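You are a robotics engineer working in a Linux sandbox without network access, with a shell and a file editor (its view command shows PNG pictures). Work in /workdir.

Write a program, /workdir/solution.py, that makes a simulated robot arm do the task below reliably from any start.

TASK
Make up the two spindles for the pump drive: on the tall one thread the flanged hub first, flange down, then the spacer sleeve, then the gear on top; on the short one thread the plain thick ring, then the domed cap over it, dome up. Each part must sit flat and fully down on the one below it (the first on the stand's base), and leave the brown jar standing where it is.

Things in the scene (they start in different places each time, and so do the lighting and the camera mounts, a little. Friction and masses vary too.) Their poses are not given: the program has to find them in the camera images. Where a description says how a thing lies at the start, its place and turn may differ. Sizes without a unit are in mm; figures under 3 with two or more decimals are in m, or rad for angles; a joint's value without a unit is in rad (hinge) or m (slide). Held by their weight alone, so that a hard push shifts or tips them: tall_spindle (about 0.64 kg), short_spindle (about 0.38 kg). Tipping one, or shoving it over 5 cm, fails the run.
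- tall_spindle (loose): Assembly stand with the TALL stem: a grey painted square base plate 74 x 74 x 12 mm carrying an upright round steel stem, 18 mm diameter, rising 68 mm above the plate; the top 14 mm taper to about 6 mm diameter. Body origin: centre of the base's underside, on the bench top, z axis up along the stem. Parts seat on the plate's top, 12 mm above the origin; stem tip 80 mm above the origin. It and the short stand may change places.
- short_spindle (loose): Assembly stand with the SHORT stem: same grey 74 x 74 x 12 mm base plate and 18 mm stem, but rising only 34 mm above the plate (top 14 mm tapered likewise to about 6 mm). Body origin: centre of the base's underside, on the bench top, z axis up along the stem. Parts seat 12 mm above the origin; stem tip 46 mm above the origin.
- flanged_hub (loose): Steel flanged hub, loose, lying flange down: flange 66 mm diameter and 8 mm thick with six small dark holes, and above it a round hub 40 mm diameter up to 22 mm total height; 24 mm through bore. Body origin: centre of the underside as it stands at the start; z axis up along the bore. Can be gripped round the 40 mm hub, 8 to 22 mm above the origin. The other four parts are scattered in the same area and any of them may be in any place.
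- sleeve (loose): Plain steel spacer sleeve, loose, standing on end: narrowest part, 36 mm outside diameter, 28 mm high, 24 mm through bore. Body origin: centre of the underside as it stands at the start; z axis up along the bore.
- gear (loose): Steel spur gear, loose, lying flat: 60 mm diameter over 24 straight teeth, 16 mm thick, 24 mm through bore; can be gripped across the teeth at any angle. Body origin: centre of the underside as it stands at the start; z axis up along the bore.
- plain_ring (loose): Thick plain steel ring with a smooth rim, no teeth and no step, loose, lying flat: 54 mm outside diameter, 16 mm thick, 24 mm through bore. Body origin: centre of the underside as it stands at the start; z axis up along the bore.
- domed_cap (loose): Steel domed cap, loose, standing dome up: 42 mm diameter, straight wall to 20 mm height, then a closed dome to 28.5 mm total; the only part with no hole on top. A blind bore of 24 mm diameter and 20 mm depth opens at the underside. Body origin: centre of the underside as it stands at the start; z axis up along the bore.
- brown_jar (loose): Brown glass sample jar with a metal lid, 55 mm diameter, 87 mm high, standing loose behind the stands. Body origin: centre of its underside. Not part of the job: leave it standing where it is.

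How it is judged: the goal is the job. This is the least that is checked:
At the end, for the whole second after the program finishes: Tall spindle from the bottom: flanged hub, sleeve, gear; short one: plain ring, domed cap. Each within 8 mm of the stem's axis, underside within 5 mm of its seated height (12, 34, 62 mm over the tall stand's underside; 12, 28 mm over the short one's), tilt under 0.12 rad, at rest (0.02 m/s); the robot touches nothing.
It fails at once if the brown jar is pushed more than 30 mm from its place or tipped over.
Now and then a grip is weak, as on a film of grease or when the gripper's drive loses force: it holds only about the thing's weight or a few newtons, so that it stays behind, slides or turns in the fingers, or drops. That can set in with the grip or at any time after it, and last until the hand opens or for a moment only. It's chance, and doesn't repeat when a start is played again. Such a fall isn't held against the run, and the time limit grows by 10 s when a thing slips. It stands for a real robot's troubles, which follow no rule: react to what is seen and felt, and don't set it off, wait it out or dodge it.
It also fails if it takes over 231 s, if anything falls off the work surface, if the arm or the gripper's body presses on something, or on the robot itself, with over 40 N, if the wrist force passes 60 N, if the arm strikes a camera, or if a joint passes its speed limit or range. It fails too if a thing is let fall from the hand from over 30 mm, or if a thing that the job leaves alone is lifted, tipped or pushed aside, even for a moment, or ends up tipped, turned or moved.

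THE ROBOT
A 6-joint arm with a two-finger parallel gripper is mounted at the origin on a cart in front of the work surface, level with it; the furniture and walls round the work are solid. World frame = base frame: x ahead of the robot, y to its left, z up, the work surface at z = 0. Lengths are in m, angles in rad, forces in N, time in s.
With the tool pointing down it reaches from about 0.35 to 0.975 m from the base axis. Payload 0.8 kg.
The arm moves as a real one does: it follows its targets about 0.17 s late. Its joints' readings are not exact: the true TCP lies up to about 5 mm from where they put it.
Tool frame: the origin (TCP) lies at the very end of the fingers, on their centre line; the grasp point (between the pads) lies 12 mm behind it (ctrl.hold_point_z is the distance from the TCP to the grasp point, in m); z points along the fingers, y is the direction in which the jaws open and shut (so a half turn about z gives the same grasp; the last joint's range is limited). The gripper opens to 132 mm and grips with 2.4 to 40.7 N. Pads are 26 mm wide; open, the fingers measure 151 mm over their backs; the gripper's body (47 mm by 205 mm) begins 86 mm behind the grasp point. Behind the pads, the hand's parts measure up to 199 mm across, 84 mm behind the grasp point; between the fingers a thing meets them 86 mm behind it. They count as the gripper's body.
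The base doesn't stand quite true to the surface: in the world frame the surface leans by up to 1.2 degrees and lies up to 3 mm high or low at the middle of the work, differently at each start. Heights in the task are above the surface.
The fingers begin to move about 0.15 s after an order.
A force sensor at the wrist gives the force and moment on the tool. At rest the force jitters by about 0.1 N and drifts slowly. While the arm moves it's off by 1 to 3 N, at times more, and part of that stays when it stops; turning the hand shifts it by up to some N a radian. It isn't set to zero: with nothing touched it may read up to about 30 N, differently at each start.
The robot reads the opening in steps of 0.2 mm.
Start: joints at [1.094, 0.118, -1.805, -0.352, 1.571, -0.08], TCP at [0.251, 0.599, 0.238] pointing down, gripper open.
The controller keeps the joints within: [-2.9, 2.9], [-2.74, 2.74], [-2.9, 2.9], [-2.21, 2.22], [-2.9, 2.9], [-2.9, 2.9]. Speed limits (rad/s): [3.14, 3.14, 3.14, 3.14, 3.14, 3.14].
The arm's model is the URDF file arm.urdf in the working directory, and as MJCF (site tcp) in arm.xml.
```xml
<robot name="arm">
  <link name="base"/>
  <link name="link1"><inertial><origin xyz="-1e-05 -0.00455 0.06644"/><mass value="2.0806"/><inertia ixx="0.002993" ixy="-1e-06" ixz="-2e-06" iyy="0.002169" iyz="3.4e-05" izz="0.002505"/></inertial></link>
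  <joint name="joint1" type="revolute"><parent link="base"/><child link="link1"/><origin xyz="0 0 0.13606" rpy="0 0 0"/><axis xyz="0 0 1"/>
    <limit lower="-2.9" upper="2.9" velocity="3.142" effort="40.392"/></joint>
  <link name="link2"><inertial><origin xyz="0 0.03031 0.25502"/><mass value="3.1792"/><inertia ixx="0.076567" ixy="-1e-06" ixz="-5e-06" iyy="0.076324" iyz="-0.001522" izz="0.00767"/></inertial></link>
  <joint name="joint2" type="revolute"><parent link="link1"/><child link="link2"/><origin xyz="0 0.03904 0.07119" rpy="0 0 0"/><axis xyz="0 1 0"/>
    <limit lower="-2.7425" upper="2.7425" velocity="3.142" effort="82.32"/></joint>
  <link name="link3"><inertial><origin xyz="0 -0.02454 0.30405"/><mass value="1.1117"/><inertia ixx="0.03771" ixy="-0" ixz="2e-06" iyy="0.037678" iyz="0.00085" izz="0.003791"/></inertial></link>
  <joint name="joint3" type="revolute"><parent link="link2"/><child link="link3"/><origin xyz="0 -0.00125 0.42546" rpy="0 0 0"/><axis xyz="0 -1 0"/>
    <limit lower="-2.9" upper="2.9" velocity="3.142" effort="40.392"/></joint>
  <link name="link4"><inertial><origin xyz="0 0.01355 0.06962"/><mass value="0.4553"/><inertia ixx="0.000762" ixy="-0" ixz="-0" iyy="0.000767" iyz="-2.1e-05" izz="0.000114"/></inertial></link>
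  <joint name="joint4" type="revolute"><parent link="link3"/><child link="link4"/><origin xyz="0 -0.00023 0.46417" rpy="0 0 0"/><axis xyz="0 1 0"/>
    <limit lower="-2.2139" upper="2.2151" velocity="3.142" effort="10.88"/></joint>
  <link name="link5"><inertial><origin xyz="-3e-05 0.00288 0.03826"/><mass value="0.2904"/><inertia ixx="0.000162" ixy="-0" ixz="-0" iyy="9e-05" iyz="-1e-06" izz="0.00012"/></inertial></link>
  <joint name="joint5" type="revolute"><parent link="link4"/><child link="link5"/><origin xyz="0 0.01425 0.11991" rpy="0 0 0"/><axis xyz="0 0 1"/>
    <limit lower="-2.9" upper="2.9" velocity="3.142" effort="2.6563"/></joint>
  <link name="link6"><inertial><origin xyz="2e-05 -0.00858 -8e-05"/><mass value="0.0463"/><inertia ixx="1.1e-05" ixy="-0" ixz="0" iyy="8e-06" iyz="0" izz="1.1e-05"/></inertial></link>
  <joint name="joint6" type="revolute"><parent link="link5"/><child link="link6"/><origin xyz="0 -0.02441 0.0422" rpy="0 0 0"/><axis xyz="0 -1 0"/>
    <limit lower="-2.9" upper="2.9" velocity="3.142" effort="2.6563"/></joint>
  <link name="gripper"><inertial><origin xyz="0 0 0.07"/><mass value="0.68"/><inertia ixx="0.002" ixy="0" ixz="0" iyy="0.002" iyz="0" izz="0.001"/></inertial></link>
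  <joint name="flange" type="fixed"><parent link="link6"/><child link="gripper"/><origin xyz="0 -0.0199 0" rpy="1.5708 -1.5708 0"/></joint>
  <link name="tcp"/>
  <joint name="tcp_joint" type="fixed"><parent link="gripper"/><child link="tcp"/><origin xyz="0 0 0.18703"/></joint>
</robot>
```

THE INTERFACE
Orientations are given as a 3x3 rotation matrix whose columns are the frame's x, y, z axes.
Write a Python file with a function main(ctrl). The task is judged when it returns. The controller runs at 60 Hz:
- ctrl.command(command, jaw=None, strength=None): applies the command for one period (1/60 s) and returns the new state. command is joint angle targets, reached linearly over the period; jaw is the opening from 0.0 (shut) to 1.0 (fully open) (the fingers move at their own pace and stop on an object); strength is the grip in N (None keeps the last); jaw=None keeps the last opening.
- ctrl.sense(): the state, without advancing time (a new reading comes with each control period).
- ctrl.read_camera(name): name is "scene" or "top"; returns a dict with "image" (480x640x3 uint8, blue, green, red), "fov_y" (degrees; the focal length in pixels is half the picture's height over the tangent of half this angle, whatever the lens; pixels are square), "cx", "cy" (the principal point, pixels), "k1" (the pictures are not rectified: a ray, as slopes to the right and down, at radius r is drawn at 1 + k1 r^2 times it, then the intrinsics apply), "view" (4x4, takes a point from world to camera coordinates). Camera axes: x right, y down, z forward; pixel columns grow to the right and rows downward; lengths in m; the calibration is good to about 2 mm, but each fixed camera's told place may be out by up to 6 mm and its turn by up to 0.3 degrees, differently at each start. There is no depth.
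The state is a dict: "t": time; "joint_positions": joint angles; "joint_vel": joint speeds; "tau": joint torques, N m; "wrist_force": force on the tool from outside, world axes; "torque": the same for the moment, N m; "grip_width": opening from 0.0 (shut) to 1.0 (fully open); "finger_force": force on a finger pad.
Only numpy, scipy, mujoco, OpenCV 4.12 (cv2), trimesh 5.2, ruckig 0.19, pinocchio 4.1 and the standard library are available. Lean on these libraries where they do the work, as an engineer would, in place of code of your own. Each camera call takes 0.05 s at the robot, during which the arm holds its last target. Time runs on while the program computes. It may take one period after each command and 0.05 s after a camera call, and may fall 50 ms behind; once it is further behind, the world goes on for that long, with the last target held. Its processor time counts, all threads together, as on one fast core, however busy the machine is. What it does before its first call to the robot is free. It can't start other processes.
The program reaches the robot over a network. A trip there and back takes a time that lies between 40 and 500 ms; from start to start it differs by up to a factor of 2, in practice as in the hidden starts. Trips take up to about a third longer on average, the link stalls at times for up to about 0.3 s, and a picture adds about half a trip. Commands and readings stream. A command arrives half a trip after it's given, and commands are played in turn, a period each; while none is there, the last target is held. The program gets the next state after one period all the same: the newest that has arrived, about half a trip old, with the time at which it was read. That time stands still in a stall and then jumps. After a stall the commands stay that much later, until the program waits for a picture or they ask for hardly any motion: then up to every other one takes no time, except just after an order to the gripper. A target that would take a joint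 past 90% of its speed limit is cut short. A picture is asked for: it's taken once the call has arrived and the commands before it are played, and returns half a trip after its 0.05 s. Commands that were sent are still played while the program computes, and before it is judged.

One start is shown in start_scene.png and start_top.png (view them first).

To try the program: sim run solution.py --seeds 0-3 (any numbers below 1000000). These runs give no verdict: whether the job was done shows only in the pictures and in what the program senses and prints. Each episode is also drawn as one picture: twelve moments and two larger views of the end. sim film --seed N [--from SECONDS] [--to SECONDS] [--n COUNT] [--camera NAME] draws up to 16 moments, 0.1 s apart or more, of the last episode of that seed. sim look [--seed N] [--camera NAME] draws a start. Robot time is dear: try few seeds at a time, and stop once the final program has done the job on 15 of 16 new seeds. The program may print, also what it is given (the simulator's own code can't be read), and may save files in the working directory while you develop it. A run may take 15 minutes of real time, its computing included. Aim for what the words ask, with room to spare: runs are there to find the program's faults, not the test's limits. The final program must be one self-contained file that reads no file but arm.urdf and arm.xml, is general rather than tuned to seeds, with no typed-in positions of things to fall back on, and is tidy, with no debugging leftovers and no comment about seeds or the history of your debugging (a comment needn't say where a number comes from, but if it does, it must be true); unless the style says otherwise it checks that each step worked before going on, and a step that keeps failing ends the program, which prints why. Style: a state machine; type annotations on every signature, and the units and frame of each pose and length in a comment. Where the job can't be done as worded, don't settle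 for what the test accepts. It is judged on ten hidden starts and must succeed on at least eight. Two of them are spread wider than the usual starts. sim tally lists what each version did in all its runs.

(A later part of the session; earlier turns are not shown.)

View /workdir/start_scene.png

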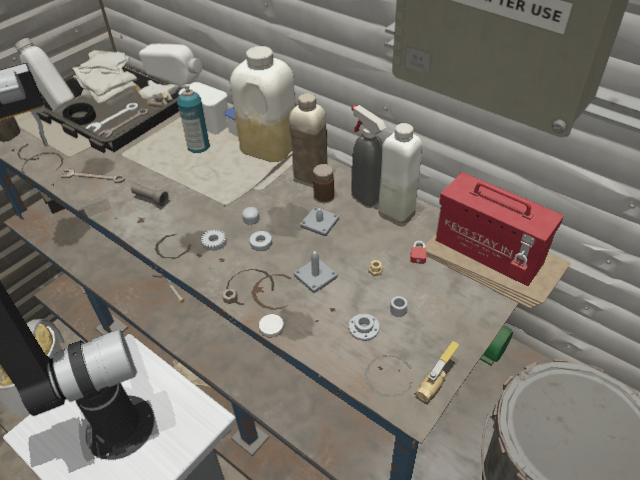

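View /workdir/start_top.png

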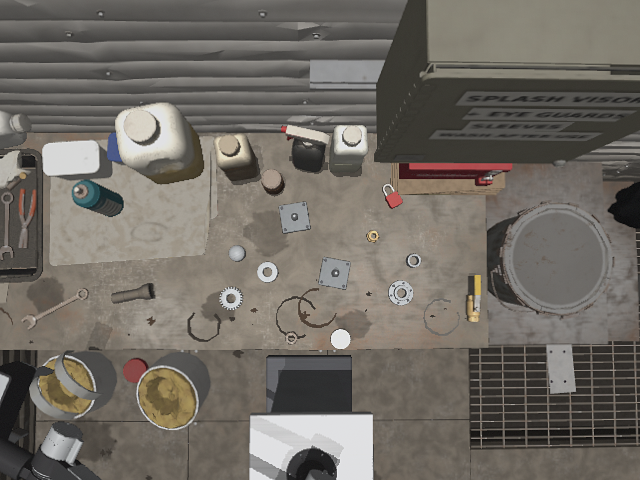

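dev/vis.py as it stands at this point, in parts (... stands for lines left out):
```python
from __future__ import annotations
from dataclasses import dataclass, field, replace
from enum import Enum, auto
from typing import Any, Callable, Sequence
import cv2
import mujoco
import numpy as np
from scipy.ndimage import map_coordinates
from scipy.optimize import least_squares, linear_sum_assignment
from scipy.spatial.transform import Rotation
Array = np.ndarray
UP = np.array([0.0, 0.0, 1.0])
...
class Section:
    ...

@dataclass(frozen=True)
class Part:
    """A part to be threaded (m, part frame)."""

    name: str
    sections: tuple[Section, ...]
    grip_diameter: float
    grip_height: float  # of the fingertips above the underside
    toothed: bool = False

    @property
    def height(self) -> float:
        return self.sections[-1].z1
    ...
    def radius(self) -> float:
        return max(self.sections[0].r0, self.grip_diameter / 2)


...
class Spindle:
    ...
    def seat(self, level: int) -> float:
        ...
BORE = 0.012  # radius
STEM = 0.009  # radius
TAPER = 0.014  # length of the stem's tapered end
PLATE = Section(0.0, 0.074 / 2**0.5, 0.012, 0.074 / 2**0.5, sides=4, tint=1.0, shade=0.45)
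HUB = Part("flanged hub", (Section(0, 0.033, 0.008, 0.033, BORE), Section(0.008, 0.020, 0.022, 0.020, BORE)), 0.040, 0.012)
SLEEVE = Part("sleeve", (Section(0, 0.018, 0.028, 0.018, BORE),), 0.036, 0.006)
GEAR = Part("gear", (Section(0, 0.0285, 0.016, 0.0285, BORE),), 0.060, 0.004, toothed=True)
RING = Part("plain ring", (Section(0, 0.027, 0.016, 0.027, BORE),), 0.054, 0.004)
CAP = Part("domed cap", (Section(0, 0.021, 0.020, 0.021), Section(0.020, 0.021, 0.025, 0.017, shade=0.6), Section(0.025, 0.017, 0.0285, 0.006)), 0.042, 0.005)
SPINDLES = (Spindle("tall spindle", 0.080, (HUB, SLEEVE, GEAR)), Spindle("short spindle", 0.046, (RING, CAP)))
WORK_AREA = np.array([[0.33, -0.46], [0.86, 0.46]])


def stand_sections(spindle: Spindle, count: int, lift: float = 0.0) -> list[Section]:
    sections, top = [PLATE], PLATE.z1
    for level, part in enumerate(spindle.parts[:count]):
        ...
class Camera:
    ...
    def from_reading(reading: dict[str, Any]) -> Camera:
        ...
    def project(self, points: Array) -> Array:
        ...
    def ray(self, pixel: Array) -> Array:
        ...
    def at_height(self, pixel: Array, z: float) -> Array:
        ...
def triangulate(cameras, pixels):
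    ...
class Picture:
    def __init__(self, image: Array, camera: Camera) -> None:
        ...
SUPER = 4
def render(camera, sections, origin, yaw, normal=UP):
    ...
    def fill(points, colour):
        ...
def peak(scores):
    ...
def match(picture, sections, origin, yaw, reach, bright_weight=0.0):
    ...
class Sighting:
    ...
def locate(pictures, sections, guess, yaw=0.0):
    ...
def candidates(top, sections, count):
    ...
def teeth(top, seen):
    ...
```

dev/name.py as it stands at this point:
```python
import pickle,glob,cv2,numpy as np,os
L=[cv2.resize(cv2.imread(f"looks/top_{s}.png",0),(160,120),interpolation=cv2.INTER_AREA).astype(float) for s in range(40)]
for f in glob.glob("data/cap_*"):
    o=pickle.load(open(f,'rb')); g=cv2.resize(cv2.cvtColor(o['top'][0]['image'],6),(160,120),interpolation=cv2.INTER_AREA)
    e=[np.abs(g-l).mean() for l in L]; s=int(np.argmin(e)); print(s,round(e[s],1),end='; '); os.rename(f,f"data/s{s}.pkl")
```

```bash
cd /workdir; cat > solution.py <<'E'
"""Make up the two pump-drive spindles.

The program is a state machine (class Assembly). For each part it surveys the bench with both
cameras, grips the part, carries it over its stem, threads it until it is felt to seat, and
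surveys again to confirm that. Before each descent the cameras sight the bright top face of
the gripper, which ties the cameras, the bench and the arm's joint readings together.

Units are m, rad, N and s; picture coordinates are px (column, row). Frames:
  world  the robot's base frame, as the corrected cameras see it.
  arm    the base frame as the joint readings give it; a few mm from the world frame.
  thing  origin at the centre of a thing's underside, z up along its axis.
  tool   origin at the TCP, z along the fingers, y along the jaws' travel.
A "height" is measured along the bench's normal. A "yaw" is the angle about world z from
world x to a frame's x axis.
"""

from __future__ import annotations

from collections import Counter, deque
from dataclasses import dataclass, replace
from enum import Enum, auto
from typing import Any, Callable, Sequence

import cv2
import mujoco
import numpy as np
from ruckig import InputParameter, OutputParameter, Result, Ruckig, Synchronization
from scipy.ndimage import binary_fill_holes, distance_transform_edt, map_coordinates
from scipy.optimize import least_squares, linear_sum_assignment
from scipy.spatial.transform import Rotation

Array = np.ndarray
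UP = np.array([0.0, 0.0, 1.0])  # world frame


class Abort(Exception):
    """The job cannot go on; the message says why."""


class Slipped(Exception):
    """The part has left the fingers."""


# ------------------------------------------------------------------------------------------
# The things of the job
# ------------------------------------------------------------------------------------------


@dataclass(frozen=True)
class Section:
    """A slice of a thing: a frustum from radius r0 at z0 to r1 at z1 (m, thing frame)."""

    z0: float
    r0: float
    z1: float
    r1: float
    bore: float = 0.0  # m, radius of the hole through it
    sides: int = 32
    tint: float = 0.7  # how blue it looks: bench 0, painted plate 1
    shade: float = 1.0  # how bright its top looks: bench 0, steel 1


@dataclass(frozen=True)
class Part:
    """A part to be threaded."""

    name: str
    sections: tuple[Section, ...]  # from the bottom up
    grip_diameter: float  # m
    grip_height: float  # m, thing frame: where the fingertips go
    toothed: bool = False

    @property
    def height(self) -> float:
        """Overall height (m, thing frame)."""
        return self.sections[-1].z1

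    @property
    def radius(self) -> float:
        """Overall radius (m, thing frame)."""
        return max(self.sections[0].r0, self.grip_diameter / 2)


@dataclass(frozen=True)
class Spindle:
    """A stand and the parts it takes, from the bottom up."""

    name: str
    tip: float  # m, thing frame: height of the stem's tip
    parts: tuple[Part, ...]

    def seat(self, level: int) -> float:
        """Height (m, thing frame) of the underside of the part at this level."""
        return PLATE.z1 + sum(part.height for part in self.parts[:level])

    def sections(self, count: int, gap: float = 0.0) -> list[Section]:
        """The stand's shape with `count` parts on it, the last one `gap` (m) above its seat."""
        shape, top = [PLATE], PLATE.z1
        for level, part in enumerate(self.parts[:count]):
            base = self.seat(level) + (gap if level == count - 1 else 0.0)
            shape += self._stem(top, base)
            shape += [replace(s, z0=s.z0 + base, z1=s.z1 + base) for s in part.sections]
            top = base + part.height
        return shape + self._stem(top, self.tip)

    def _stem(self, low: float, high: float) -> list[Section]:
        """The stem's shape between two heights (m, thing frame)."""
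        taper = [self.tip - TAPER_LENGTH, self.tip]
        cuts = [low, float(np.clip(taper[0], low, high)), min(high, self.tip)]
        radii = np.interp(cuts, taper, [STEM_RADIUS, TIP_RADIUS])
        pieces = zip(cuts, radii, cuts[1:], radii[1:])
        return [Section(z0, r0, z1, r1, shade=0.6) for z0, r0, z1, r1 in pieces if z1 > z0 + 1e-6]


# All in m, thing frame.
BORE_RADIUS = 0.012
STEM_RADIUS = 0.009
TIP_RADIUS = 0.003
TAPER_LENGTH = 0.014
PLATE_CORNER = 0.074 / np.sqrt(2)
PLATE = Section(0.0, PLATE_CORNER, 0.012, PLATE_CORNER, sides=4, tint=1.0, shade=0.45)
HUB = Part(
    "flanged hub",
    (Section(0.0, 0.033, 0.008, 0.033, BORE_RADIUS), Section(0.008, 0.020, 0.022, 0.020, BORE_RADIUS)),
    grip_diameter=0.040, grip_height=0.0115,
)
SLEEVE = Part(
    "sleeve", (Section(0.0, 0.018, 0.028, 0.018, BORE_RADIUS),), grip_diameter=0.036, grip_height=0.007
)
GEAR = Part(  # drawn as a disc that reaches part of the way up the teeth
    "gear", (Section(0.0, 0.028, 0.016, 0.028, BORE_RADIUS),),
    grip_diameter=0.060, grip_height=0.004, toothed=True,
)
RING = Part(
    "plain ring", (Section(0.0, 0.027, 0.016, 0.027, BORE_RADIUS),), grip_diameter=0.054, grip_height=0.004
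)
CAP = Part(
    "domed cap",
    (Section(0.0, 0.021, 0.020, 0.021), Section(0.020, 0.021, 0.025, 0.016, shade=0.6),
     Section(0.025, 0.016, 0.0285, 0.006)),
    grip_diameter=0.042, grip_height=0.005,
)
GEAR_TEETH = 24
SPINDLES = (Spindle("tall spindle", 0.080, (HUB, SLEEVE, GEAR)), Spindle("short spindle", 0.046, (RING, CAP)))

# The gripper: all in m, tool frame.
JAW_TRAVEL = 0.132
FINGER_HALF_WIDTH = 0.013  # along x
FINGER_THICKNESS = 0.0095  # along y
BODY_HALF_SIZE = np.array([0.0235, 0.1025])  # along x, y
MARKER_HALF_SIZE = np.array([0.0197, 0.099])  # the body's bright top face, along x, y
MARKER_CENTRE = np.array([0.0, 0.0, -0.186])

WORK_AREA = np.array([[0.33, -0.47], [0.87, 0.47]])  # m, world x, y: corners of the area searched


# ------------------------------------------------------------------------------------------
# Cameras and shape matching
# ------------------------------------------------------------------------------------------

CAMERA_NAMES = ("top", "scene")
OVERSAMPLING = 4  # of drawn shapes, per picture pixel


@dataclass(frozen=True)
class Camera:
    """A pinhole camera with radial distortion."""

    rotation: Array  # world axes to camera axes
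    centre: Array  # m, world frame
    focal: float  # px
    principal: Array  # px
    k1: float

    @staticmethod
    def from_reading(reading: dict[str, Any]) -> Camera:
        """The camera as its own calibration describes it."""
        view = np.asarray(reading["view"], float)
        focal = reading["image"].shape[0] / 2 / np.tan(np.radians(reading["fov_y"]) / 2)
        principal = np.array([reading["cx"], reading["cy"]])
        return Camera(view[:3, :3], -view[:3, :3].T @ view[:3, 3], focal, principal, reading["k1"])

    def corrected(self, shift: Array, turn: Array) -> Camera:
        """The camera moved by `shift` (m) and the rotation vector `turn` (rad), world frame."""
        rotation = self.rotation @ cv2.Rodrigues(-turn)[0]
        return replace(self, centre=self.centre + shift, rotation=rotation)

    def project(self, points: Array) -> Array:
        """Pixels of points (m, world frame)."""
        local = (points - self.centre) @ self.rotation.T
        slope = local[..., :2] / local[..., 2:]
        return self.principal + self.focal * slope * (1 + self.k1 * (slope**2).sum(-1, keepdims=True))

    def ray(self, pixel: Array) -> Array:
        """Unit direction (world frame) in which a pixel looks."""
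        drawn = slope = (pixel - self.principal) / self.focal
        for _ in range(4):
            slope = drawn / (1 + self.k1 * slope @ slope)
        direction = self.rotation.T @ np.append(slope, 1.0)
        return direction / np.linalg.norm(direction)

    def point_at(self, pixel: Array, z: float) -> Array:
        """The point (m, world frame) at world `z` that a pixel shows."""
        ray = self.ray(pixel)
        return self.centre + ray * (z - self.centre[2]) / ray[2]


def triangulate(cameras: Sequence[Camera], pixels: Sequence[Array]) -> Array:
    """The point (m, world frame) nearest to one pixel's ray from each camera."""
    rays = [camera.ray(pixel) for camera, pixel in zip(cameras, pixels)]
    across = [np.eye(3) - np.outer(ray, ray) for ray in rays]
    return np.linalg.solve(sum(across), sum(a @ camera.centre for a, camera in zip(across, cameras)))


def sample(image: Array, pixels: Array) -> Array:
    """Values of a one-channel image at fractional pixels."""
    return map_coordinates(image, [pixels[..., 1], pixels[..., 0]], order=1, mode="nearest")


def disc(diameter: int) -> Array:
    """A round kernel, `diameter` cells across."""
    return cv2.getStructuringElement(cv2.MORPH_ELLIPSE, (diameter, diameter))


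def peak(scores: Array) -> Array:
    """Fractional (column, row) of the highest score."""
    row, col = np.unravel_index(np.argmax(scores), scores.shape)
    place = np.array([col, row], float)
    for axis, (line, i) in enumerate(((scores[row], col), (scores[:, col], row))):
        if 0 < i < len(line) - 1:
            curvature = min(line[i - 1] - 2 * line[i] + line[i + 1], -1e-9)
            place[axis] += 0.5 * (line[i - 1] - line[i + 1]) / curvature
    return place


@dataclass(frozen=True)
class Drawing:
    """How a shape is expected to look in a small window of a picture."""

    blue: Array
    bright: Array
    mask: Array  # the shape and a narrow band round it
    corner: Array  # px, the window's top left


class Picture:
    """One camera's picture, in the channels that the matching uses.

    `blue` is log(blue / red) over the local background. Steel and grey paint stand out in it
    against the brown bench, while shadows and shading hardly show.
    """

    def __init__(self, image: Array, camera: Camera, normal: Array) -> None:
        """`normal` is the bench's unit normal (world frame), along which things stand."""
        self.camera, self.normal = camera, normal
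        logs = np.log(image.astype(np.float32) + 8)
        self.bright = logs.mean(2)
        self.hue = logs[..., 0] - logs[..., 2]
        background = cv2.medianBlur(np.clip(self.hue * 250 + 160, 0, 255).astype(np.uint8), 81)
        self.blue = np.clip(self.hue - (background.astype(np.float32) - 160) / 250, -0.02, 0.3)

    def draw(self, shape: Sequence[Section], origin: Array, yaw: float) -> Drawing:
        """Draw a shape standing at `origin` (m, world frame), turned by `yaw` (rad)."""
        rims = []  # px, per section: lower and upper outside, lower and upper bore
        for s in shape:
            angles = yaw + (np.arange(s.sides) + 0.5) * 2 * np.pi / s.sides
            circle = np.column_stack([np.cos(angles), np.sin(angles), np.zeros(s.sides)])
            circle -= np.outer(circle @ self.normal, self.normal)
            sizes = ((s.r0, s.z0), (s.r1, s.z1), (s.bore, s.z0), (s.bore, s.z1))
            rims.append(self.camera.project(np.array([origin + r * circle + z * self.normal for r, z in sizes])))
        every = np.concatenate([rim.reshape(-1, 2) for rim in rims])
        corner = np.floor(every.min(0)).astype(int) - 4
        width, height = np.ceil(every.max(0)).astype(int) + 5 - corner
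        canvas = np.zeros((height * OVERSAMPLING, width * OVERSAMPLING, 3), np.float32)

        def fill(pixels: Array, tint: float, shade: float) -> None:
            fine = np.round(((pixels - corner + 0.5) * OVERSAMPLING - 0.5) * 16).astype(np.int32)
            cv2.fillConvexPoly(canvas, cv2.convexHull(fine), (tint, shade, 1.0), cv2.LINE_8, 4)

        for s, (lower, upper, _, bore) in zip(shape, rims):
            fill(np.vstack([lower, upper]), s.tint, -0.1 if s.r1 == s.r0 else 0.6 * s.shade)
            fill(upper, s.tint, s.shade)
            if s.bore:
                fill(bore, s.tint, -0.3)
        if shape[0].bore:
            area, opening = cv2.intersectConvexConvex(np.float32(rims[0][2]), np.float32(rims[-1][3]))
            if area > 0:
                fill(opening[:, 0], 0.0, -0.2)
        small = cv2.resize(canvas, (width, height), interpolation=cv2.INTER_AREA)
        blue, bright, cover = cv2.split(cv2.GaussianBlur(small, (3, 3), 0.5))
        return Drawing(blue, bright, cv2.dilate(np.uint8(cover > 0.5), disc(7)), corner)

    def match(self, shape: Sequence[Section], origin: Array, yaw: float, reach: int) -> tuple[Array, float]:
        """Slide a shape up to `reach` px from `origin` (m, world frame) to where it fits best.

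        Returns the pixel of its origin and its likeness, at most 1. Only the blue channel
        places it, so that shadows do not pull it aside.
        """
        drawing = self.draw(shape, origin, yaw)
        size = np.array(drawing.blue.shape[::-1])
        window, middle = (size + 2 * reach).tolist(), (drawing.corner + (size - 1) / 2).tolist()
        scores = []
        for channel, template in ((self.blue, drawing.blue), (self.bright, drawing.bright)):
            patch = cv2.getRectSubPix(channel, window, middle)
            fit = cv2.matchTemplate(patch - patch.mean(), template, cv2.TM_CCOEFF_NORMED, mask=drawing.mask)
            scores.append(np.nan_to_num(fit, posinf=0.0, neginf=0.0))
        place = peak(scores[0])
        col, row = np.round(place).astype(int)
        likeness = 0.6 * scores[0][row, col] + 0.4 * scores[1][row, col]
        return self.camera.project(origin) + place - reach, float(likeness)

    def search(self, shape: Sequence[Section], count: int) -> list[tuple[Array, float]]:
        """The likeliest rough poses of a shape in the work area: origin (m, world), yaw (rad)."""
        middle = np.append(WORK_AREA.mean(0), 0.0)
        best = np.full(self.blue.shape, -1.0, np.float32)
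        yaws = np.zeros_like(best)
        for yaw in np.radians(np.arange(0, 90, 15)) if shape[0] is PLATE else [0.0]:
            drawing = self.draw(shape, middle, yaw)
            col, row = np.round(self.camera.project(middle) - drawing.corner).astype(int)
            scores = cv2.matchTemplate(self.blue, drawing.blue, cv2.TM_CCOEFF_NORMED)
            area = np.s_[row:row + scores.shape[0], col:col + scores.shape[1]]
            yaws[area][scores > best[area]] = yaw
            best[area] = np.maximum(best[area], scores)
        rows, cols = np.nonzero((best == cv2.dilate(best, disc(11))) & (best > 0.4))
        poses = []
        for i in np.argsort(-best[rows, cols]):
            origin = self.camera.point_at(np.array([cols[i], rows[i]], float), 0.0)
            if np.all((origin[:2] > WORK_AREA[0]) & (origin[:2] < WORK_AREA[1])):
                poses.append((origin, float(yaws[rows[i], cols[i]])))
            if len(poses) == count:
                break
        return poses

    def shows_teeth(self, origin: Array) -> bool:
        """Whether the rim of a flat part at `origin` (m, world frame) has the gear's teeth."""
        angles = np.linspace(0, 2 * np.pi, 8 * GEAR_TEETH, endpoint=False)
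        rim = GEAR.sections[0].r1 * np.column_stack([np.cos(angles), np.sin(angles), np.zeros_like(angles)])
        brightness = sample(self.bright, self.camera.project(origin + rim + GEAR.height * self.normal))
        return bool(2 * abs(np.fft.rfft(brightness)[GEAR_TEETH]) / len(angles) > 0.08)


@dataclass(frozen=True)
class Sighting:
    """A thing as both cameras saw it."""

    shape: Sequence[Section]
    pixels: tuple[Array, ...]  # px, of its origin in each camera
    origin: Array  # m, world frame
    yaw: float  # rad
    likeness: float


def locate(pictures: Sequence[Picture], shape: Sequence[Section], guess: Array, yaw: float = 0.0) -> Sighting:
    """Fit a shape in both pictures, starting from `guess` (m, world frame) and `yaw` (rad)."""
    top, scene = pictures
    origin = top.camera.point_at(top.match(shape, guess, yaw, 4)[0], guess[2])
    if shape[0] is PLATE:
        for step in (0.09, 0.03):  # rad
            yaws = yaw + step * np.arange(-2, 3)
            yaw = yaws[0] + step * peak(np.array([[top.match(shape, origin, y, 1)[1] for y in yaws]]))[0]
    pixels, likenesses = [], []
    for picture, reach in ((top, 1), (scene, 10)):
        rough = picture.camera.point_at(picture.match(shape, origin, yaw, reach)[0], origin[2])
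        pixel, likeness = picture.match(shape, rough, yaw, 1)
        pixels.append(pixel)
        likenesses.append(likeness)
    z = triangulate([top.camera, scene.camera], pixels)[2]
    return Sighting(shape, tuple(pixels), top.camera.point_at(pixels[0], z), yaw, float(np.mean(likenesses)))


MIN_LIKENESS = 0.62
SAME_PLACE = 0.025  # m: sightings closer than this are of one thing


def assign(options: Sequence[Sequence[Sighting]]) -> list[Sighting | None]:
    """Choose one sighting for each thing, no two at the same place, for the best likeness."""
    places: list[Array] = []  # m, world x, y
    best: dict[tuple[int, int], Sighting] = {}
    for thing, sightings in enumerate(options):
        for seen in sorted(sightings, key=lambda s: s.likeness):
            near = [i for i, place in enumerate(places) if np.linalg.norm(place - seen.origin[:2]) < SAME_PLACE]
            if not near:
                places.append(seen.origin[:2])
            if seen.likeness > MIN_LIKENESS:
                best[thing, near[0] if near else len(places) - 1] = seen
    gains = np.zeros((len(options), len(places) + len(options)))
    for key, seen in best.items():
        gains[key] = seen.likeness - MIN_LIKENESS
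    return [best.get(key) for key in zip(*linear_sum_assignment(gains, maximize=True))]


def find_stands(pictures: Sequence[Picture]) -> list[Sighting | None]:
    """Find the empty stands, in the order of SPINDLES."""
    poses = pictures[0].search(SPINDLES[-1].sections(0), 3)
    return assign([[locate(pictures, spindle.sections(0), *pose) for pose in poses] for spindle in SPINDLES])


def find_parts(
    pictures: Sequence[Picture], parts: Sequence[Part], stands: Sequence[Sighting]
) -> list[Sighting | None]:
    """Find the parts that are not on a stem."""
    options = []
    for part in parts:
        options.append([])
        for guess, _ in pictures[0].search(part.sections, 6):
            if all(np.linalg.norm((guess - stand.origin)[:2]) > SAME_PLACE for stand in stands):
                seen = locate(pictures, part.sections, guess)
                wrong_rim = pictures[0].shows_teeth(seen.origin) != part.toothed
                options[-1].append(replace(seen, likeness=seen.likeness - 0.15 * wrong_rim))
    return assign(options)


# ------------------------------------------------------------------------------------------
# Kinematics and hand-eye calibration
# ------------------------------------------------------------------------------------------


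class Kinematics:
    """The arm's model. Joint angles in rad; positions in m, arm frame."""

    def __init__(self) -> None:
        self.model = mujoco.MjModel.from_xml_path("arm.xml")
        self.data = mujoco.MjData(self.model)

    def forward(self, joints: Array) -> tuple[Array, Array]:
        """The TCP's position and the tool's orientation."""
        self.data.qpos[:] = joints
        mujoco.mj_kinematics(self.model, self.data)
        mujoco.mj_comPos(self.model, self.data)
        site = self.data.site("tcp")
        return site.xpos.copy(), site.xmat.reshape(3, 3).copy()

    def jacobian(self, joints: Array, point: Array) -> Array:
        """The 6 x 6 Jacobian of a point fixed to the hand (m, tool frame)."""
        tcp, axes = self.forward(joints)
        jacobian = np.zeros((6, 6))
        hand = self.model.body("gripper").id
        mujoco.mj_jac(self.model, self.data, jacobian[:3], jacobian[3:], tcp + axes @ point, hand)
        return jacobian

    def inverse(self, tcp: Array, axes: Array, joints: Array) -> Array:
        """The joint angles, near `joints`, that put the tool at a pose."""
        for _ in range(20):
            position, orientation = self.forward(joints)
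            error = np.append(tcp - position, Rotation.from_matrix(axes @ orientation.T).as_rotvec())
            if np.abs(error).max() < 1e-5:
                return joints
            joints = joints + np.linalg.solve(self.jacobian(joints, np.zeros(3)), error)
        raise Abort(f"the arm cannot reach {np.round(tcp, 3)}")

    def links(self, joints: Array) -> list[tuple[Array, float]]:
        """The links that can hide the hand: points along each one's axis (m) and its radius (m)."""
        tcp, axes = self.forward(joints)
        elbow, wrist = self.data.body("link3").xpos, self.data.body("link4")
        barrel = wrist.xpos + wrist.xmat.reshape(3, 3) @ [0.0, 0.014, 0.165]
        flange = tcp + axes @ MARKER_CENTRE
        ends = ((elbow, wrist.xpos, 0.045), (wrist.xpos, barrel, 0.030), (flange, flange - 0.085 * axes[:, 2], 0.030))
        return [(np.linspace(start, end, 40), radius) for start, end, radius in ends]


def find_marker(picture: Picture, kinematics: Kinematics, joints: Array) -> Array | None:
    """The pixel of the centre of the gripper's bright top face, fitted to its visible edges."""
    camera = picture.camera
    tcp, axes = kinematics.forward(joints)
    half_x, half_y = MARKER_HALF_SIZE
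    along = np.linspace(0.035, half_y - 0.004, 16)  # m, tool y, clear of the wrist
    edges = []  # tool frame: x, y of a point on an edge (m), x, y of the outward normal
    for side in (1, -1):
        edges += [(side * half_x, y, side, 0) for y in np.append(along, -along)]
        edges += [(x, side * half_y, 0, side) for x in np.linspace(0.004 - half_x, half_x - 0.004, 16)]
    centre = tcp + axes @ MARKER_CENTRE
    points = centre + np.array(edges)[:, :2] @ axes[:, :2].T
    outward = np.array(edges)[:, 2:] @ axes[:, :2].T
    for axis, radius in kinematics.links(joints):
        sight = camera.centre - points
        sight /= np.linalg.norm(sight, axis=1, keepdims=True)
        clear = np.linalg.norm(np.cross(axis - points[:, None], sight[:, None]), axis=2).min(1) > radius
        points, outward = points[clear], outward[clear]
    if len(points) < 20:
        return None
    pixels = camera.project(points)
    tangents = camera.project(points + 0.001 * np.cross(outward, axes[:, 2])) - pixels
    normals = tangents[:, ::-1] * [1, -1] / np.linalg.norm(tangents, axis=1, keepdims=True)
    normals *= np.sign(((camera.project(points + 0.001 * outward) - pixels) * normals).sum(1, keepdims=True))

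    shifts = np.mgrid[-11:12, -11:12].reshape(2, -1).T.astype(float)  # px
    tried = pixels + shifts[:, None]
    steps = sample(picture.bright, tried - normals) - sample(picture.bright, tried + normals)
    shift = shifts[np.argmax(np.clip(steps, -0.2, 0.7).mean(1))]
    intensity = np.exp(picture.bright)
    offsets = np.linspace(-1.5, 1.5, 13)  # px, along each normal
    for _ in range(3):
        lines = (pixels + shift)[:, None] + offsets[:, None] * normals[:, None]
        slopes = sample(intensity, lines - 0.6 * normals[:, None]) - sample(intensity, lines + 0.6 * normals[:, None])
        weights = np.maximum(slopes - 0.5 * slopes.max(1, keepdims=True), 0) + 1e-9
        misses = weights @ offsets / weights.sum(1)
        good = (slopes.max(1) > 20) & (np.abs(misses) < 1.0)
        if good.mean() < 0.5 or np.linalg.eigvalsh(normals[good].T @ normals[good])[0] < 3:
            return None
        shift = shift + np.linalg.lstsq(normals[good], misses[good], rcond=None)[0]
    return camera.project(centre) + shift


@dataclass(frozen=True)
class HandSighting:
    """The gripper's marker as one camera saw it."""

    camera: int  # index into CAMERA_NAMES
    pixel: Array  # px
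    position: Array  # m, arm frame
    jacobian: Array  # m per rad of each joint


class Calibration:
    """A joint fit of the cameras' mounting errors, the joints' offsets and the bench's plane."""

    # Expected sizes: each camera's shift (m) and turn (rad), the joints' offsets (rad), and
    # the bench's world z at the middle of the work area (m) with its slopes along x and y.
    SPREAD = np.array(([0.0035] * 3 + [0.003] * 3) * 2 + [0.002] * 6 + [0.003, 0.012, 0.012])
    PIXEL_NOISE = 0.35  # px

    def __init__(self, told: Sequence[Camera]) -> None:
        self.told = told
        self.things: list[Sighting] = []  # standing on the bench
        self.hands: list[HandSighting] = []
        self._unpack(np.zeros(len(self.SPREAD)))

    def _unpack(self, unknowns: Array) -> None:
        """Take over the unknowns, given as multiples of SPREAD."""
        self.unknowns = unknowns
        values = unknowns * self.SPREAD
        self.cameras = [camera.corrected(*v) for camera, v in zip(self.told, values[:12].reshape(2, 2, 3))]
        self.joint_offsets, self.plane = values[12:18], values[18:]

    def _misfit(self, unknowns: Array) -> Array:
        """All residuals, as multiples of their expected size."""
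        self._unpack(unknowns)
        misses = []  # px
        for thing in self.things:
            origin = self.on_bench(triangulate(self.cameras, thing.pixels))
            misses += [camera.project(origin) - pixel for camera, pixel in zip(self.cameras, thing.pixels)]
        for hand in self.hands:
            marker = hand.position + hand.jacobian @ self.joint_offsets
            misses.append(self.cameras[hand.camera].project(marker) - hand.pixel)
        return np.append(unknowns, np.ravel(misses) / self.PIXEL_NOISE)

    def refit(self) -> None:
        """Fit the unknowns to everything seen so far."""
        fit = least_squares(self._misfit, self.unknowns, loss="soft_l1", f_scale=1.5, max_nfev=8, ftol=1e-3)
        self._unpack(fit.x)

    @property
    def normal(self) -> Array:
        """The bench's unit normal (world frame)."""
        normal = np.append(-self.plane[1:], 1.0)
        return normal / np.linalg.norm(normal)

    def on_bench(self, point: Array) -> Array:
        """The point of the bench under or over each `point` (m, world frame)."""
        z = self.plane[0] + (point[..., :2] - WORK_AREA.mean(0)) @ self.plane[1:]
        return np.concatenate([point[..., :2], np.asarray(z)[..., None]], axis=-1)

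    def height_of(self, seen: Sighting) -> float:
        """Height (m) of a thing's origin above the bench, from both cameras."""
        origin = triangulate(self.cameras, seen.pixels)
        return float(origin[2] - self.on_bench(origin)[2])

    def origin_of(self, seen: Sighting, height: float = 0.0) -> Array:
        """A thing's origin (m, world frame), given its `height` (m) above the bench."""
        origin = seen.origin
        for _ in range(2):
            origin = self.cameras[0].point_at(seen.pixels[0], self.on_bench(origin)[2] + height)
        return origin

    def unexplained(self, hand: HandSighting) -> Array:
        """How far (m, world frame) the top camera saw the hand from where the fit puts it."""
        marker = hand.position + hand.jacobian @ self.joint_offsets
        return self.cameras[0].point_at(hand.pixel, marker[2]) - marker


# ------------------------------------------------------------------------------------------
# Room for the hand
# ------------------------------------------------------------------------------------------


class ObstacleMap:
    """What stands on the bench, on a grid in world x, y.

    Both pictures are laid onto the bench's plane. Stains and shadows coincide there, whereas
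    solid things do not. The job's own things are then replaced by their true footprints.
    """

    CELL = 0.002  # m
    CORNER = WORK_AREA[0] - 0.08  # m, world x, y

    def __init__(self, pictures: Sequence[Picture], calibration: Calibration, things: Sequence[Sighting]) -> None:
        axes = [np.arange(low, high, self.CELL) for low, high in zip(self.CORNER, WORK_AREA[1] + 0.08)]
        self.grid = np.stack(np.meshgrid(*axes, indexing="ij"), -1)  # m, world x, y
        self.things = things
        layers, known = [], np.zeros(self.grid.shape[:2], bool)
        for picture in pictures:
            cover = np.zeros_like(picture.bright)
            for thing in things:
                drawing = picture.draw(thing.shape, thing.origin, thing.yaw)
                rows, cols = np.nonzero(cv2.erode(drawing.mask, disc(3)))
                cover[(rows + drawing.corner[1]) % cover.shape[0], (cols + drawing.corner[0]) % cover.shape[1]] = 1
            pixels = np.float32(picture.camera.project(calibration.on_bench(self.grid)))
            laid = cv2.remap(np.dstack([picture.bright, 2 * picture.hue, cover]), pixels, None, cv2.INTER_LINEAR)
            layers.append(cv2.GaussianBlur(laid[..., :2], (0, 0), 1.2))
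            known |= laid[..., 2] > 0.5
        difference = layers[0] - layers[1]
        parallax = np.linalg.norm(difference - np.median(difference, axis=(0, 1)), axis=2)
        solid = cv2.morphologyEx(np.uint8((parallax > 0.22) & ~known), cv2.MORPH_CLOSE, disc(5))
        solid = cv2.morphologyEx(solid, cv2.MORPH_OPEN, disc(3))
        self.clutter = cv2.morphologyEx(np.uint8(binary_fill_holes(solid)), cv2.MORPH_OPEN, disc(5)) > 0
        # Bulky things at the back may be tall enough to meet the gripper's body. In front,
        # a bulky patch is only the floor beyond the bench's edge.
        bulky = cv2.morphologyEx(np.uint8(self.clutter), cv2.MORPH_OPEN, disc(27)) > 0
        self.bulky = bulky & (self.grid[..., 0] > WORK_AREA[:, 0].mean())

    def _room(self, occupied: Array) -> Array:
        """Each cell's distance (m) from the occupied ones, negative inside them."""
        return self.CELL * (distance_transform_edt(~occupied) - distance_transform_edt(occupied))

    def _occupied(self, ignored: Sequence[Sighting]) -> Array:
        """The cells under clutter and under the job's things, bar the `ignored` ones."""
        occupied = np.uint8(self.clutter)
        for thing in self.things:
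            if not any(thing is other for other in ignored):
                base = thing.shape[0]
                angles = thing.yaw + (np.arange(base.sides) + 0.5) * 2 * np.pi / base.sides
                outline = thing.origin[:2] + (base.r0 + self.CELL) * np.column_stack([np.cos(angles), np.sin(angles)])
                cv2.fillConvexPoly(occupied, np.int32(np.round((outline - self.CORNER) / self.CELL)[:, ::-1]), 1)
        return occupied > 0

    def best_yaw(self, centre: Array, opening: float, ignored: Sequence[Sighting]) -> tuple[float, float]:
        """The tool's yaw (rad) with the most room at `centre` (m, world frame), and that room (m).

        `opening` is the jaws' (m). Given room enough, the body is set across the arm, where
        the cameras see all of its marker.
        """
        inner = opening / 2 - 0.005
        fingers = [(x, side * y) for x in np.linspace(-FINGER_HALF_WIDTH, FINGER_HALF_WIDTH, 7)
                   for y in np.linspace(inner, opening / 2 + FINGER_THICKNESS, 4) for side in (1, -1)]
        body = [BODY_HALF_SIZE * (x, y) for x in (1, -1) for y in np.linspace(-1, 1, 9)]
        turns = np.radians(np.arange(-90, 90, 5))
        yaws = np.arctan2(centre[1], centre[0]) + turns
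        rooms = []
        for outline, occupied in ((fingers, self._occupied(ignored)), (body, self.bulky)):
            x, y = np.array(outline).T
            cos, sin = np.cos(yaws)[:, None], np.sin(yaws)[:, None]
            points = centre[:2] + np.stack([cos * x + sin * y, sin * x - cos * y], -1)
            rooms.append(sample(self._room(occupied), ((points - self.CORNER) / self.CELL)[..., ::-1]).min(1))
        best = np.argmax(np.minimum(rooms[0], 0.015) + 0.5 * np.minimum(rooms[1], 0.030) - 0.002 * np.abs(turns))
        return float(yaws[best]), float(rooms[0][best])

    def free_spot(self, near: Array, ignored: Sequence[Sighting]) -> Array:
        """A place (m, world x, y) close to `near` (m, world frame) with room to set a part down."""
        room = np.minimum(self._room(self._occupied(ignored)), 0.065)
        worth = room - 0.05 * np.linalg.norm(self.grid - near[:2], axis=2)
        inside = np.all((self.grid > WORK_AREA[0] + 0.08) & (self.grid < WORK_AREA[1] - 0.15), axis=2)
        return self.grid[inside][np.argmax(worth[inside])]


# ------------------------------------------------------------------------------------------
# Motion
# ------------------------------------------------------------------------------------------

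PERIOD = 1 / 60  # s
TRAVEL_SPEED = 0.35  # m/s, along each axis
CARRY_SPEED = 0.25  # m/s
FEEL_SPEED = 0.012  # m/s: slow enough to stop on a contact in spite of the link's delay
SEAT_SPEED = 0.004  # m/s
YAW_SPEED = 1.3  # rad/s
CONTACT_FORCE = 3.0  # N, upward


class Arm:
    """Moves the downward-pointing tool. A pose is (x, y, z, yaw): m and rad, arm frame."""

    def __init__(self, ctrl: Any, kinematics: Kinematics) -> None:
        self.ctrl, self.kinematics = ctrl, kinematics
        self.state = ctrl.sense()
        self.joints = np.array(self.state["joint_positions"], float)  # rad, last commanded
        tcp, axes = kinematics.forward(self.joints)
        self.pose = np.append(tcp, np.arctan2(axes[1, 0], axes[0, 0]))  # last commanded
        self.normal = UP  # arm frame: the tool points against it
        self.normal_goal = UP
        self.held_width: float | None = None  # m, while a part is carried
        self.lifts: deque[float] = deque(maxlen=15)  # N, the latest upward wrist forces

    @property
    def tcp(self) -> Array:
        """The TCP by the latest joint readings (m, arm frame)."""
        return self.kinematics.forward(self.state["joint_positions"])[0]

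    @property
    def width(self) -> float:
        """The jaws' opening by the latest reading (m)."""
        return float(self.state["grip_width"]) * JAW_TRAVEL

    def step(self, opening: float | None = None, strength: float | None = None) -> None:
        """Command the pose for one period, optionally with an `opening` (m) and a grip (N)."""
        self.normal = self.normal + np.clip(self.normal_goal - self.normal, -0.001, 0.001)
        z = -self.normal / np.linalg.norm(self.normal)
        y = np.cross(z, [np.cos(self.pose[3]), np.sin(self.pose[3]), 0.0])
        y /= np.linalg.norm(y)
        self.joints = self.kinematics.inverse(self.pose[:3], np.column_stack([np.cross(y, z), y, z]), self.joints)
        jaw = None if opening is None else opening / JAW_TRAVEL
        self.state = self.ctrl.command(self.joints, jaw=jaw, strength=strength)
        self.lifts.append(float(self.state["wrist_force"][2]))
        if self.held_width is not None and self.width < self.held_width - 0.006:
            raise Slipped

    def move(self, poses: Sequence[Array], speed: float, stop: Callable[[], bool] | None = None) -> bool:
        """Pass through `poses` at up to `speed` (m/s), rounding corners; True if `stop` cut it short."""
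        generator, request, result = Ruckig(4, PERIOD), InputParameter(4), OutputParameter(4)
        request.synchronization = Synchronization.Phase
        request.current_position = self.pose
        request.max_velocity = [speed] * 3 + [YAW_SPEED]
        request.max_acceleration = [0.8] * 3 + [3.0]
        request.max_jerk = [4.0] * 3 + [15.0]
        for index, pose in enumerate(poses):
            request.target_position = pose
            status = Result.Working
            while status == Result.Working:
                status = generator.update(request, result)
                result.pass_to_input(request)
                self.pose = np.array(result.new_position)
                self.step()
                if stop is not None and stop():
                    return True
                if index < len(poses) - 1 and np.linalg.norm((pose - self.pose)[:3]) < 0.012:
                    break
        return False

    def settle(self, tolerance: float = 0.0007, stop: Callable[[], bool] | None = None) -> bool:
        """Wait until the TCP rests within `tolerance` (m) of the pose; True if `stop` cut it short."""
        calm = 0
        for _ in range(round(4.0 / PERIOD)):
            self.step()
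            if stop is not None and stop():
                return True
            near = np.linalg.norm(self.tcp - self.pose[:3]) < tolerance
            turned = abs(self.state["joint_positions"][5] - self.joints[5]) < 0.01
            calm = calm + 1 if near and turned else 0
            if calm >= 10:
                return False
        if np.linalg.norm(self.tcp - self.pose[:3]) > 0.004:
            raise Abort("the arm does not follow its target")
        return False

    def feel(self, legs: Sequence[tuple[Array, float]]) -> bool:
        """From rest, descend through (pose, speed in m/s) legs; on a contact, stop there and say so."""
        unloaded = np.median(self.lifts)

        def touching() -> bool:
            return min(self.lifts[-1], self.lifts[-2]) - unloaded > CONTACT_FORCE

        if not any(self.move([pose], speed, touching) for pose, speed in legs) and not self.settle(stop=touching):
            return False
        self.move([np.append(self.pose[:2], [self.tcp[2], self.pose[3]])], TRAVEL_SPEED)
        return True

    def set_jaws(self, opening: float, strength: float | None = None) -> None:
        """Send the jaws to `opening` (m) and wait until they are there or have stopped on a thing."""
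        self.held_width = None
        start = self.width
        self.step(opening, strength)
        readings: deque[tuple[float, float]] = deque(maxlen=12)  # s, m
        for _ in range(round(2.5 / PERIOD)):
            self.step()
            if not readings or self.state["t"] > readings[-1][0]:
                readings.append((self.state["t"], self.width))
            stopped = len(readings) == readings.maxlen and np.ptp([w for _, w in readings]) < 0.0005
            if abs(self.width - opening) < 0.001 or (stopped and abs(self.width - start) > 0.003):
                return


# ------------------------------------------------------------------------------------------
# The job
# ------------------------------------------------------------------------------------------

PARK = np.array([0.31, 0.53, 0.18, 1.04])  # m and rad, arm frame: out of both cameras' way
TRAVEL_HEIGHT = 0.105  # m above the bench, of whatever hangs lowest: clears the jar and the stems
HOVER = 0.022  # m, left above a part or a stem's tip while the hand is sighted
JAW_MARGIN = 0.008  # m, between each pad and the part on the way down and up
GRIP_FORCE = 20.0  # N
MAX_ATTEMPTS = 5  # per part
MAX_LOOKS = 3  # per survey or sighting of the hand


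class State(Enum):
    """The steps of the job."""

    SURVEY = auto()
    REACH = auto()
    GRIP = auto()
    CARRY = auto()
    THREAD = auto()
    SET_DOWN = auto()
    RELEASE = auto()
    DONE = auto()


class Assembly:
    """The state machine. Each state's method does its step, checks it and names the next state."""

    def __init__(self, ctrl: Any, kinematics: Kinematics) -> None:
        self.ctrl, self.kinematics = ctrl, kinematics
        self.arm = Arm(ctrl, kinematics)
        self.calibration: Calibration | None = None
        self.obstacles: ObstacleMap | None = None
        self.stands: dict[Spindle, Sighting] = {}
        self.seated = {spindle: 0 for spindle in SPINDLES}  # how many parts
        self.loose: dict[Part, Sighting | None] = {}
        self.attempts: Counter[Part] = Counter()
        self.spindle, self.part = SPINDLES[0], SPINDLES[0].parts[0]  # being worked on
        self.hand_error = np.zeros(3)  # m, world frame: what the calibration leaves unexplained here
        self.margin = JAW_MARGIN  # m, for the present part

    def run(self) -> None:
        """Step through the states until the job is done."""
        steps: dict[State, Callable[[], State]] = {
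            State.SURVEY: self.survey, State.REACH: self.reach, State.GRIP: self.grip,
            State.CARRY: self.carry, State.THREAD: self.thread, State.SET_DOWN: self.set_down,
            State.RELEASE: self.release,
        }
        state = State.SURVEY
        while state is not State.DONE:
            try:
                state = steps[state]()
            except Slipped:
                self.report(f"slipped from the fingers during {state.name}")
                state = State.RELEASE

    # States

    def survey(self) -> State:
        """Look at the bench from the park pose, confirm what is seated and choose the next part."""
        self.travel(PARK, TRAVEL_SPEED)
        for _ in range(MAX_LOOKS):
            missing = self.update_scene([self.take_picture(index) for index in range(len(CAMERA_NAMES))])
            if missing is None:
                break
        else:
            raise Abort(f"cannot find the {missing} standing upright")
        for spindle in SPINDLES:
            if self.seated[spindle] < len(spindle.parts):
                self.spindle, self.part = spindle, spindle.parts[self.seated[spindle]]
                self.attempts[self.part] += 1
                if self.attempts[self.part] > MAX_ATTEMPTS:
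                    raise Abort(f"the {self.part.name} is not seated after {MAX_ATTEMPTS} attempts")
                return State.REACH
        return State.DONE

    def reach(self) -> State:
        """Hover over the part with the jaws open, and sight the hand there."""
        seen = self.loose[self.part]
        opening = self.part.grip_diameter + 2 * JAW_MARGIN
        yaw, _ = self.obstacles.best_yaw(seen.origin, opening, [seen])
        self.arm.step(opening, GRIP_FORCE)
        self.travel(self.pose_over(self.part_origin(), self.part.height + HOVER, yaw), TRAVEL_SPEED)
        self.sight_hand()
        return State.GRIP

    def grip(self) -> State:
        """Lower the fingers round the part, close them and check its diameter."""
        part, origin = self.part, self.part_origin()
        self.arm.move([self.pose_over(origin, part.height + 0.004)], CARRY_SPEED)
        self.arm.settle(0.001)
        if self.arm.feel([(self.pose_over(origin, part.grip_height), FEEL_SPEED)]):
            height = self.height_over(origin)
            if height > part.grip_height + 0.003:
                self.report(f"the fingers were stopped {1000 * height:.0f} mm above its underside")
                return State.RELEASE
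            self.arm.move([self.pose_over(origin, height + 0.002)], CARRY_SPEED)
        self.arm.set_jaws(0.0, GRIP_FORCE)
        if abs(self.arm.width - part.grip_diameter) > 0.003:
            self.report(f"the jaws closed to {1000 * self.arm.width:.1f} mm, which is not its diameter")
            return State.RELEASE
        self.arm.held_width = self.arm.width
        return State.CARRY if self.part_height() == 0.0 else State.SET_DOWN

    def carry(self) -> State:
        """Bring the part over its stem, and sight the hand there."""
        stand = self.stands[self.spindle]
        opening = self.part.grip_diameter + 2 * JAW_MARGIN
        yaw, _ = self.obstacles.best_yaw(stand.origin, opening, [stand, self.loose[self.part]])
        height = self.spindle.tip + HOVER + self.part.grip_height
        self.travel(self.pose_over(self.calibration.origin_of(stand), height, yaw), CARRY_SPEED)
        self.sight_hand()
        return State.THREAD

    def thread(self) -> State:
        """Lower the part down the stem until it is felt to seat."""
        origin = self.calibration.origin_of(self.stands[self.spindle])
        tip = self.spindle.tip + self.part.grip_height  # m, the TCP's height with the part at the tip
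        seat = self.spindle.seat(self.seated[self.spindle]) + self.part.grip_height
        self.arm.move([self.pose_over(origin, tip + 0.015)], CARRY_SPEED)
        self.arm.settle()
        touched = self.arm.feel([
            (self.pose_over(origin, seat + 0.002), 1.25 * FEEL_SPEED),
            (self.pose_over(origin, seat - 0.005), SEAT_SPEED),
        ])
        gap = self.height_over(origin) - seat
        self.report(f"{'touched' if touched else 'no contact'} {1000 * gap:+.1f} mm from its seated height")
        # A part that has crept down in the fingers touches early, but is on the stem all the same.
        return State.RELEASE if gap < min(tip - seat - 0.005, 0.020) else State.SET_DOWN

    def set_down(self) -> State:
        """Stand a part that may be crooked in the fingers on the bench, to be gripped afresh."""
        ignored = [self.loose[self.part]]
        origin = self.calibration.on_bench(self.obstacles.free_spot(self.arm.pose, ignored))
        self.travel(self.pose_over(origin, self.part.grip_height + 0.025), CARRY_SPEED)
        self.arm.settle()
        self.arm.feel([(self.pose_over(origin, 0.001), 0.7 * FEEL_SPEED)])
        return State.RELEASE

    def release(self) -> State:
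        """Open the jaws clear of the part."""
        opening = self.part.grip_diameter + 2 * JAW_MARGIN
        for _ in range(2):
            self.arm.set_jaws(opening, GRIP_FORCE)
            if self.arm.width > opening - 0.004:
                return State.SURVEY
        raise Abort("the jaws do not open")

    # Seeing

    def take_picture(self, index: int) -> Picture:
        """A picture from one of CAMERA_NAMES, with the best calibration so far."""
        reading = self.ctrl.read_camera(CAMERA_NAMES[index])
        self.arm.state = self.ctrl.sense()
        if self.calibration is None:
            return Picture(reading["image"], Camera.from_reading(reading), UP)
        return Picture(reading["image"], self.calibration.cameras[index], self.calibration.normal)

    def update_scene(self, pictures: Sequence[Picture]) -> str | None:
        """Find the stands and the parts; returns the name of a needed thing that is not found."""
        if self.calibration is None:
            stands = find_stands(pictures)
        else:
            stands = [self.inspect_stand(pictures, spindle) for spindle in SPINDLES]
        for spindle, stand in zip(SPINDLES, stands):
            if stand is None:
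                return spindle.name
        self.stands = dict(zip(SPINDLES, stands))
        parts = [part for spindle in SPINDLES for part in spindle.parts[self.seated[spindle]:]]
        self.loose = dict(zip(parts, find_parts(pictures, parts, stands)))
        things = stands + [seen for seen in self.loose.values() if seen is not None]
        if parts and self.loose[parts[0]] is None:
            return parts[0].name
        if self.calibration is None:
            self.calibration = Calibration([picture.camera for picture in pictures])
            self.calibration.things = things
            self.calibration.refit()
            for picture, camera in zip(pictures, self.calibration.cameras):
                picture.camera = camera
            return self.update_scene(pictures)
        self.obstacles = ObstacleMap(pictures, self.calibration, things)
        return None

    def inspect_stand(self, pictures: Sequence[Picture], spindle: Spindle) -> Sighting | None:
        """Find a stand again and see whether the part last worked on now sits on it."""
        last, count = self.stands[spindle], self.seated[spindle]
        origin = self.calibration.origin_of(last)
        seen = locate(pictures, spindle.sections(count), origin, last.yaw)
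        if self.attempts[self.part] and spindle.parts[count:count + 1] == (self.part,):
            fuller = locate(pictures, spindle.sections(count + 1), origin, last.yaw)
            if fuller.likeness > seen.likeness:
                seen = fuller
                self.seated[spindle] += 1
                self.report("seen seated")
        return seen if seen.likeness > MIN_LIKENESS else None

    def sight_hand(self) -> None:
        """Let the arm come to rest, find its marker in both cameras and refine the calibration."""
        self.arm.settle(0.0015)
        for _ in range(MAX_LOOKS):
            hands = {}
            for index in reversed(range(len(CAMERA_NAMES))):
                picture = self.take_picture(index)
                joints = np.array(self.arm.state["joint_positions"])
                pixel = find_marker(picture, self.kinematics, joints)
                if pixel is not None:
                    tcp, axes = self.kinematics.forward(joints)
                    jacobian = self.kinematics.jacobian(joints, MARKER_CENTRE)[:3]
                    hands[index] = HandSighting(index, pixel, tcp + axes @ MARKER_CENTRE, jacobian)
            if len({hand.camera for hand in self.calibration.hands}.union(hands)) == len(CAMERA_NAMES):
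                break
        else:
            raise Abort("the cameras cannot find the gripper")
        self.calibration.hands += hands.values()
        self.calibration.refit()
        self.hand_error = self.calibration.unexplained(hands[0]) if 0 in hands else np.zeros(3)
        self.arm.normal_goal = self.calibration.normal

    # Geometry

    def part_height(self) -> float:
        """Height (m) of the present part's origin: exactly 0 unless it lies on something."""
        height = self.calibration.height_of(self.loose[self.part])
        return height if height > 0.0035 else 0.0

    def part_origin(self) -> Array:
        """Where the present part was last seen (m, world frame)."""
        return self.calibration.origin_of(self.loose[self.part], self.part_height())

    def arm_error(self) -> Array:
        """The true TCP less the TCP by the joint readings, near the present pose (m, world frame)."""
        jacobian = self.kinematics.jacobian(self.arm.joints, np.zeros(3))[:3]
        return jacobian @ self.calibration.joint_offsets + self.hand_error

    def pose_over(self, origin: Array, height: float, yaw: float | None = None) -> Array:
        """The arm pose that puts the TCP `height` (m) over `origin` (m, world frame)."""
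        tcp = origin + height * self.calibration.normal - self.arm_error()
        return np.append(tcp, self.arm.pose[3] if yaw is None else yaw)

    def height_over(self, origin: Array) -> float:
        """Height (m) of the commanded TCP over `origin` (m, world frame)."""
        return float((self.arm.pose[:3] + self.arm_error() - origin) @ self.calibration.normal)

    def travel(self, goal: Array, speed: float) -> None:
        """Go to a pose (arm frame) at up to `speed` (m/s): up, across above everything, and down."""
        poses = [goal]
        if self.calibration is not None:
            height = TRAVEL_HEIGHT + (0.0 if self.arm.held_width is None else self.part.grip_height)
            start, end = self.arm.pose.copy(), goal.copy()
            for pose in (start, end):
                rise = max(height - pose[2] + self.calibration.on_bench(pose)[2], 0.0)
                pose[:3] += rise * self.calibration.normal
            poses = [start, end, goal]
        self.arm.move(poses, speed)

    def report(self, message: str) -> None:
        """Print what became of the present part."""
        print(f"{self.arm.state['t']:6.1f} s  {self.part.name}: {message}")


def main(ctrl: Any) -> None:
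    """Make up both spindles, or print why that could not be done."""
    cv2.setNumThreads(1)
    try:
        Assembly(ctrl, Kinematics()).run()
    except Abort as reason:
        print(f"Stopped: {reason}.")
    else:
        print("Both spindles are made up.")
E
cat > dev/t5.py <<'E'
import sys,pickle,time; sys.path.insert(0,'.')
from solution import *
import solution as S
cv2.setNumThreads(1)
class C:
    def sense(s): return {'joint_positions':np.array([1.094, 0.118, -1.805, -0.352, 1.571, -0.08]),'t':0}
K=Kinematics(); ims=[]
for s in range(40):
    o=pickle.load(open(f"data/s{s}.pkl",'rb')); t=time.process_time()
    P=[Picture(o[n][0]['image'],Camera.from_reading(o[n][0]),UP) for n in('top','scene')]
    A=Assembly(C(),K); r=A.update_scene(P); t=time.process_time()-t
    if r: print(s,r); continue
    im=o['top'][0]['image'].copy(); im=cv2.resize(im,None,fx=2,fy=2); cam=A.calibration.cameras[0]
    px=(cam.project(A.calibration.on_bench(A.obstacles.grid[A.obstacles.clutter]))*2).astype(int); im[px[:,1],px[:,0]]=(0,0,255)
    line=""
    for k,v in list(A.loose.items())+list(A.stands.items()):
        if v is None: line+=" NONE"; continue
        op=getattr(k,'grip_diameter',.06)+.016; yaw,room=A.obstacles.best_yaw(v.origin,op,[v])
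        line+=f"| {v.likeness:.2f} {A.calibration.height_of(v)*1e3:4.1f} {room*1e3:3.0f}"
        cv2.putText(im,k.name.split()[-1 if isinstance(k,Part) else 0],(cam.project(v.origin)*2).astype(int)+[10,-20],0,.6,(0,255,255),2)
        X=np.array([np.cos(yaw),np.sin(yaw),0]);Y=np.array([np.sin(yaw),-np.cos(yaw),0])
        for sd in(1,-1): cv2.fillConvexPoly(im,(cam.project(np.array([v.origin+a*X+sd*b*Y for a,b in((-.013,op/2),(.013,op/2),(.013,op/2+.0095),(-.013,op/2+.0095))]))*2).astype(np.int32),(0,255,0))
    sw=[locate(P,sp.sections(0),v.origin,v.yaw).likeness for sp,v in zip(SPINDLES[::-1],A.stands.values())]
    print(s,line,"swap %.3f"%(sum(v.likeness for v in A.stands.values())-sum(sw)),"%.2fs"%t); ims.append(cv2.resize(im[300:730,260:1020],None,fx=.65,fy=.65,interpolation=cv2.INTER_AREA))
for k in range(2): cv2.imwrite(f"pics/z{k+1}.png",np.vstack([np.hstack(ims[i:i+4]) for i in range(20*k,20*k+20,4)]))
E
python dev/t5.py
```

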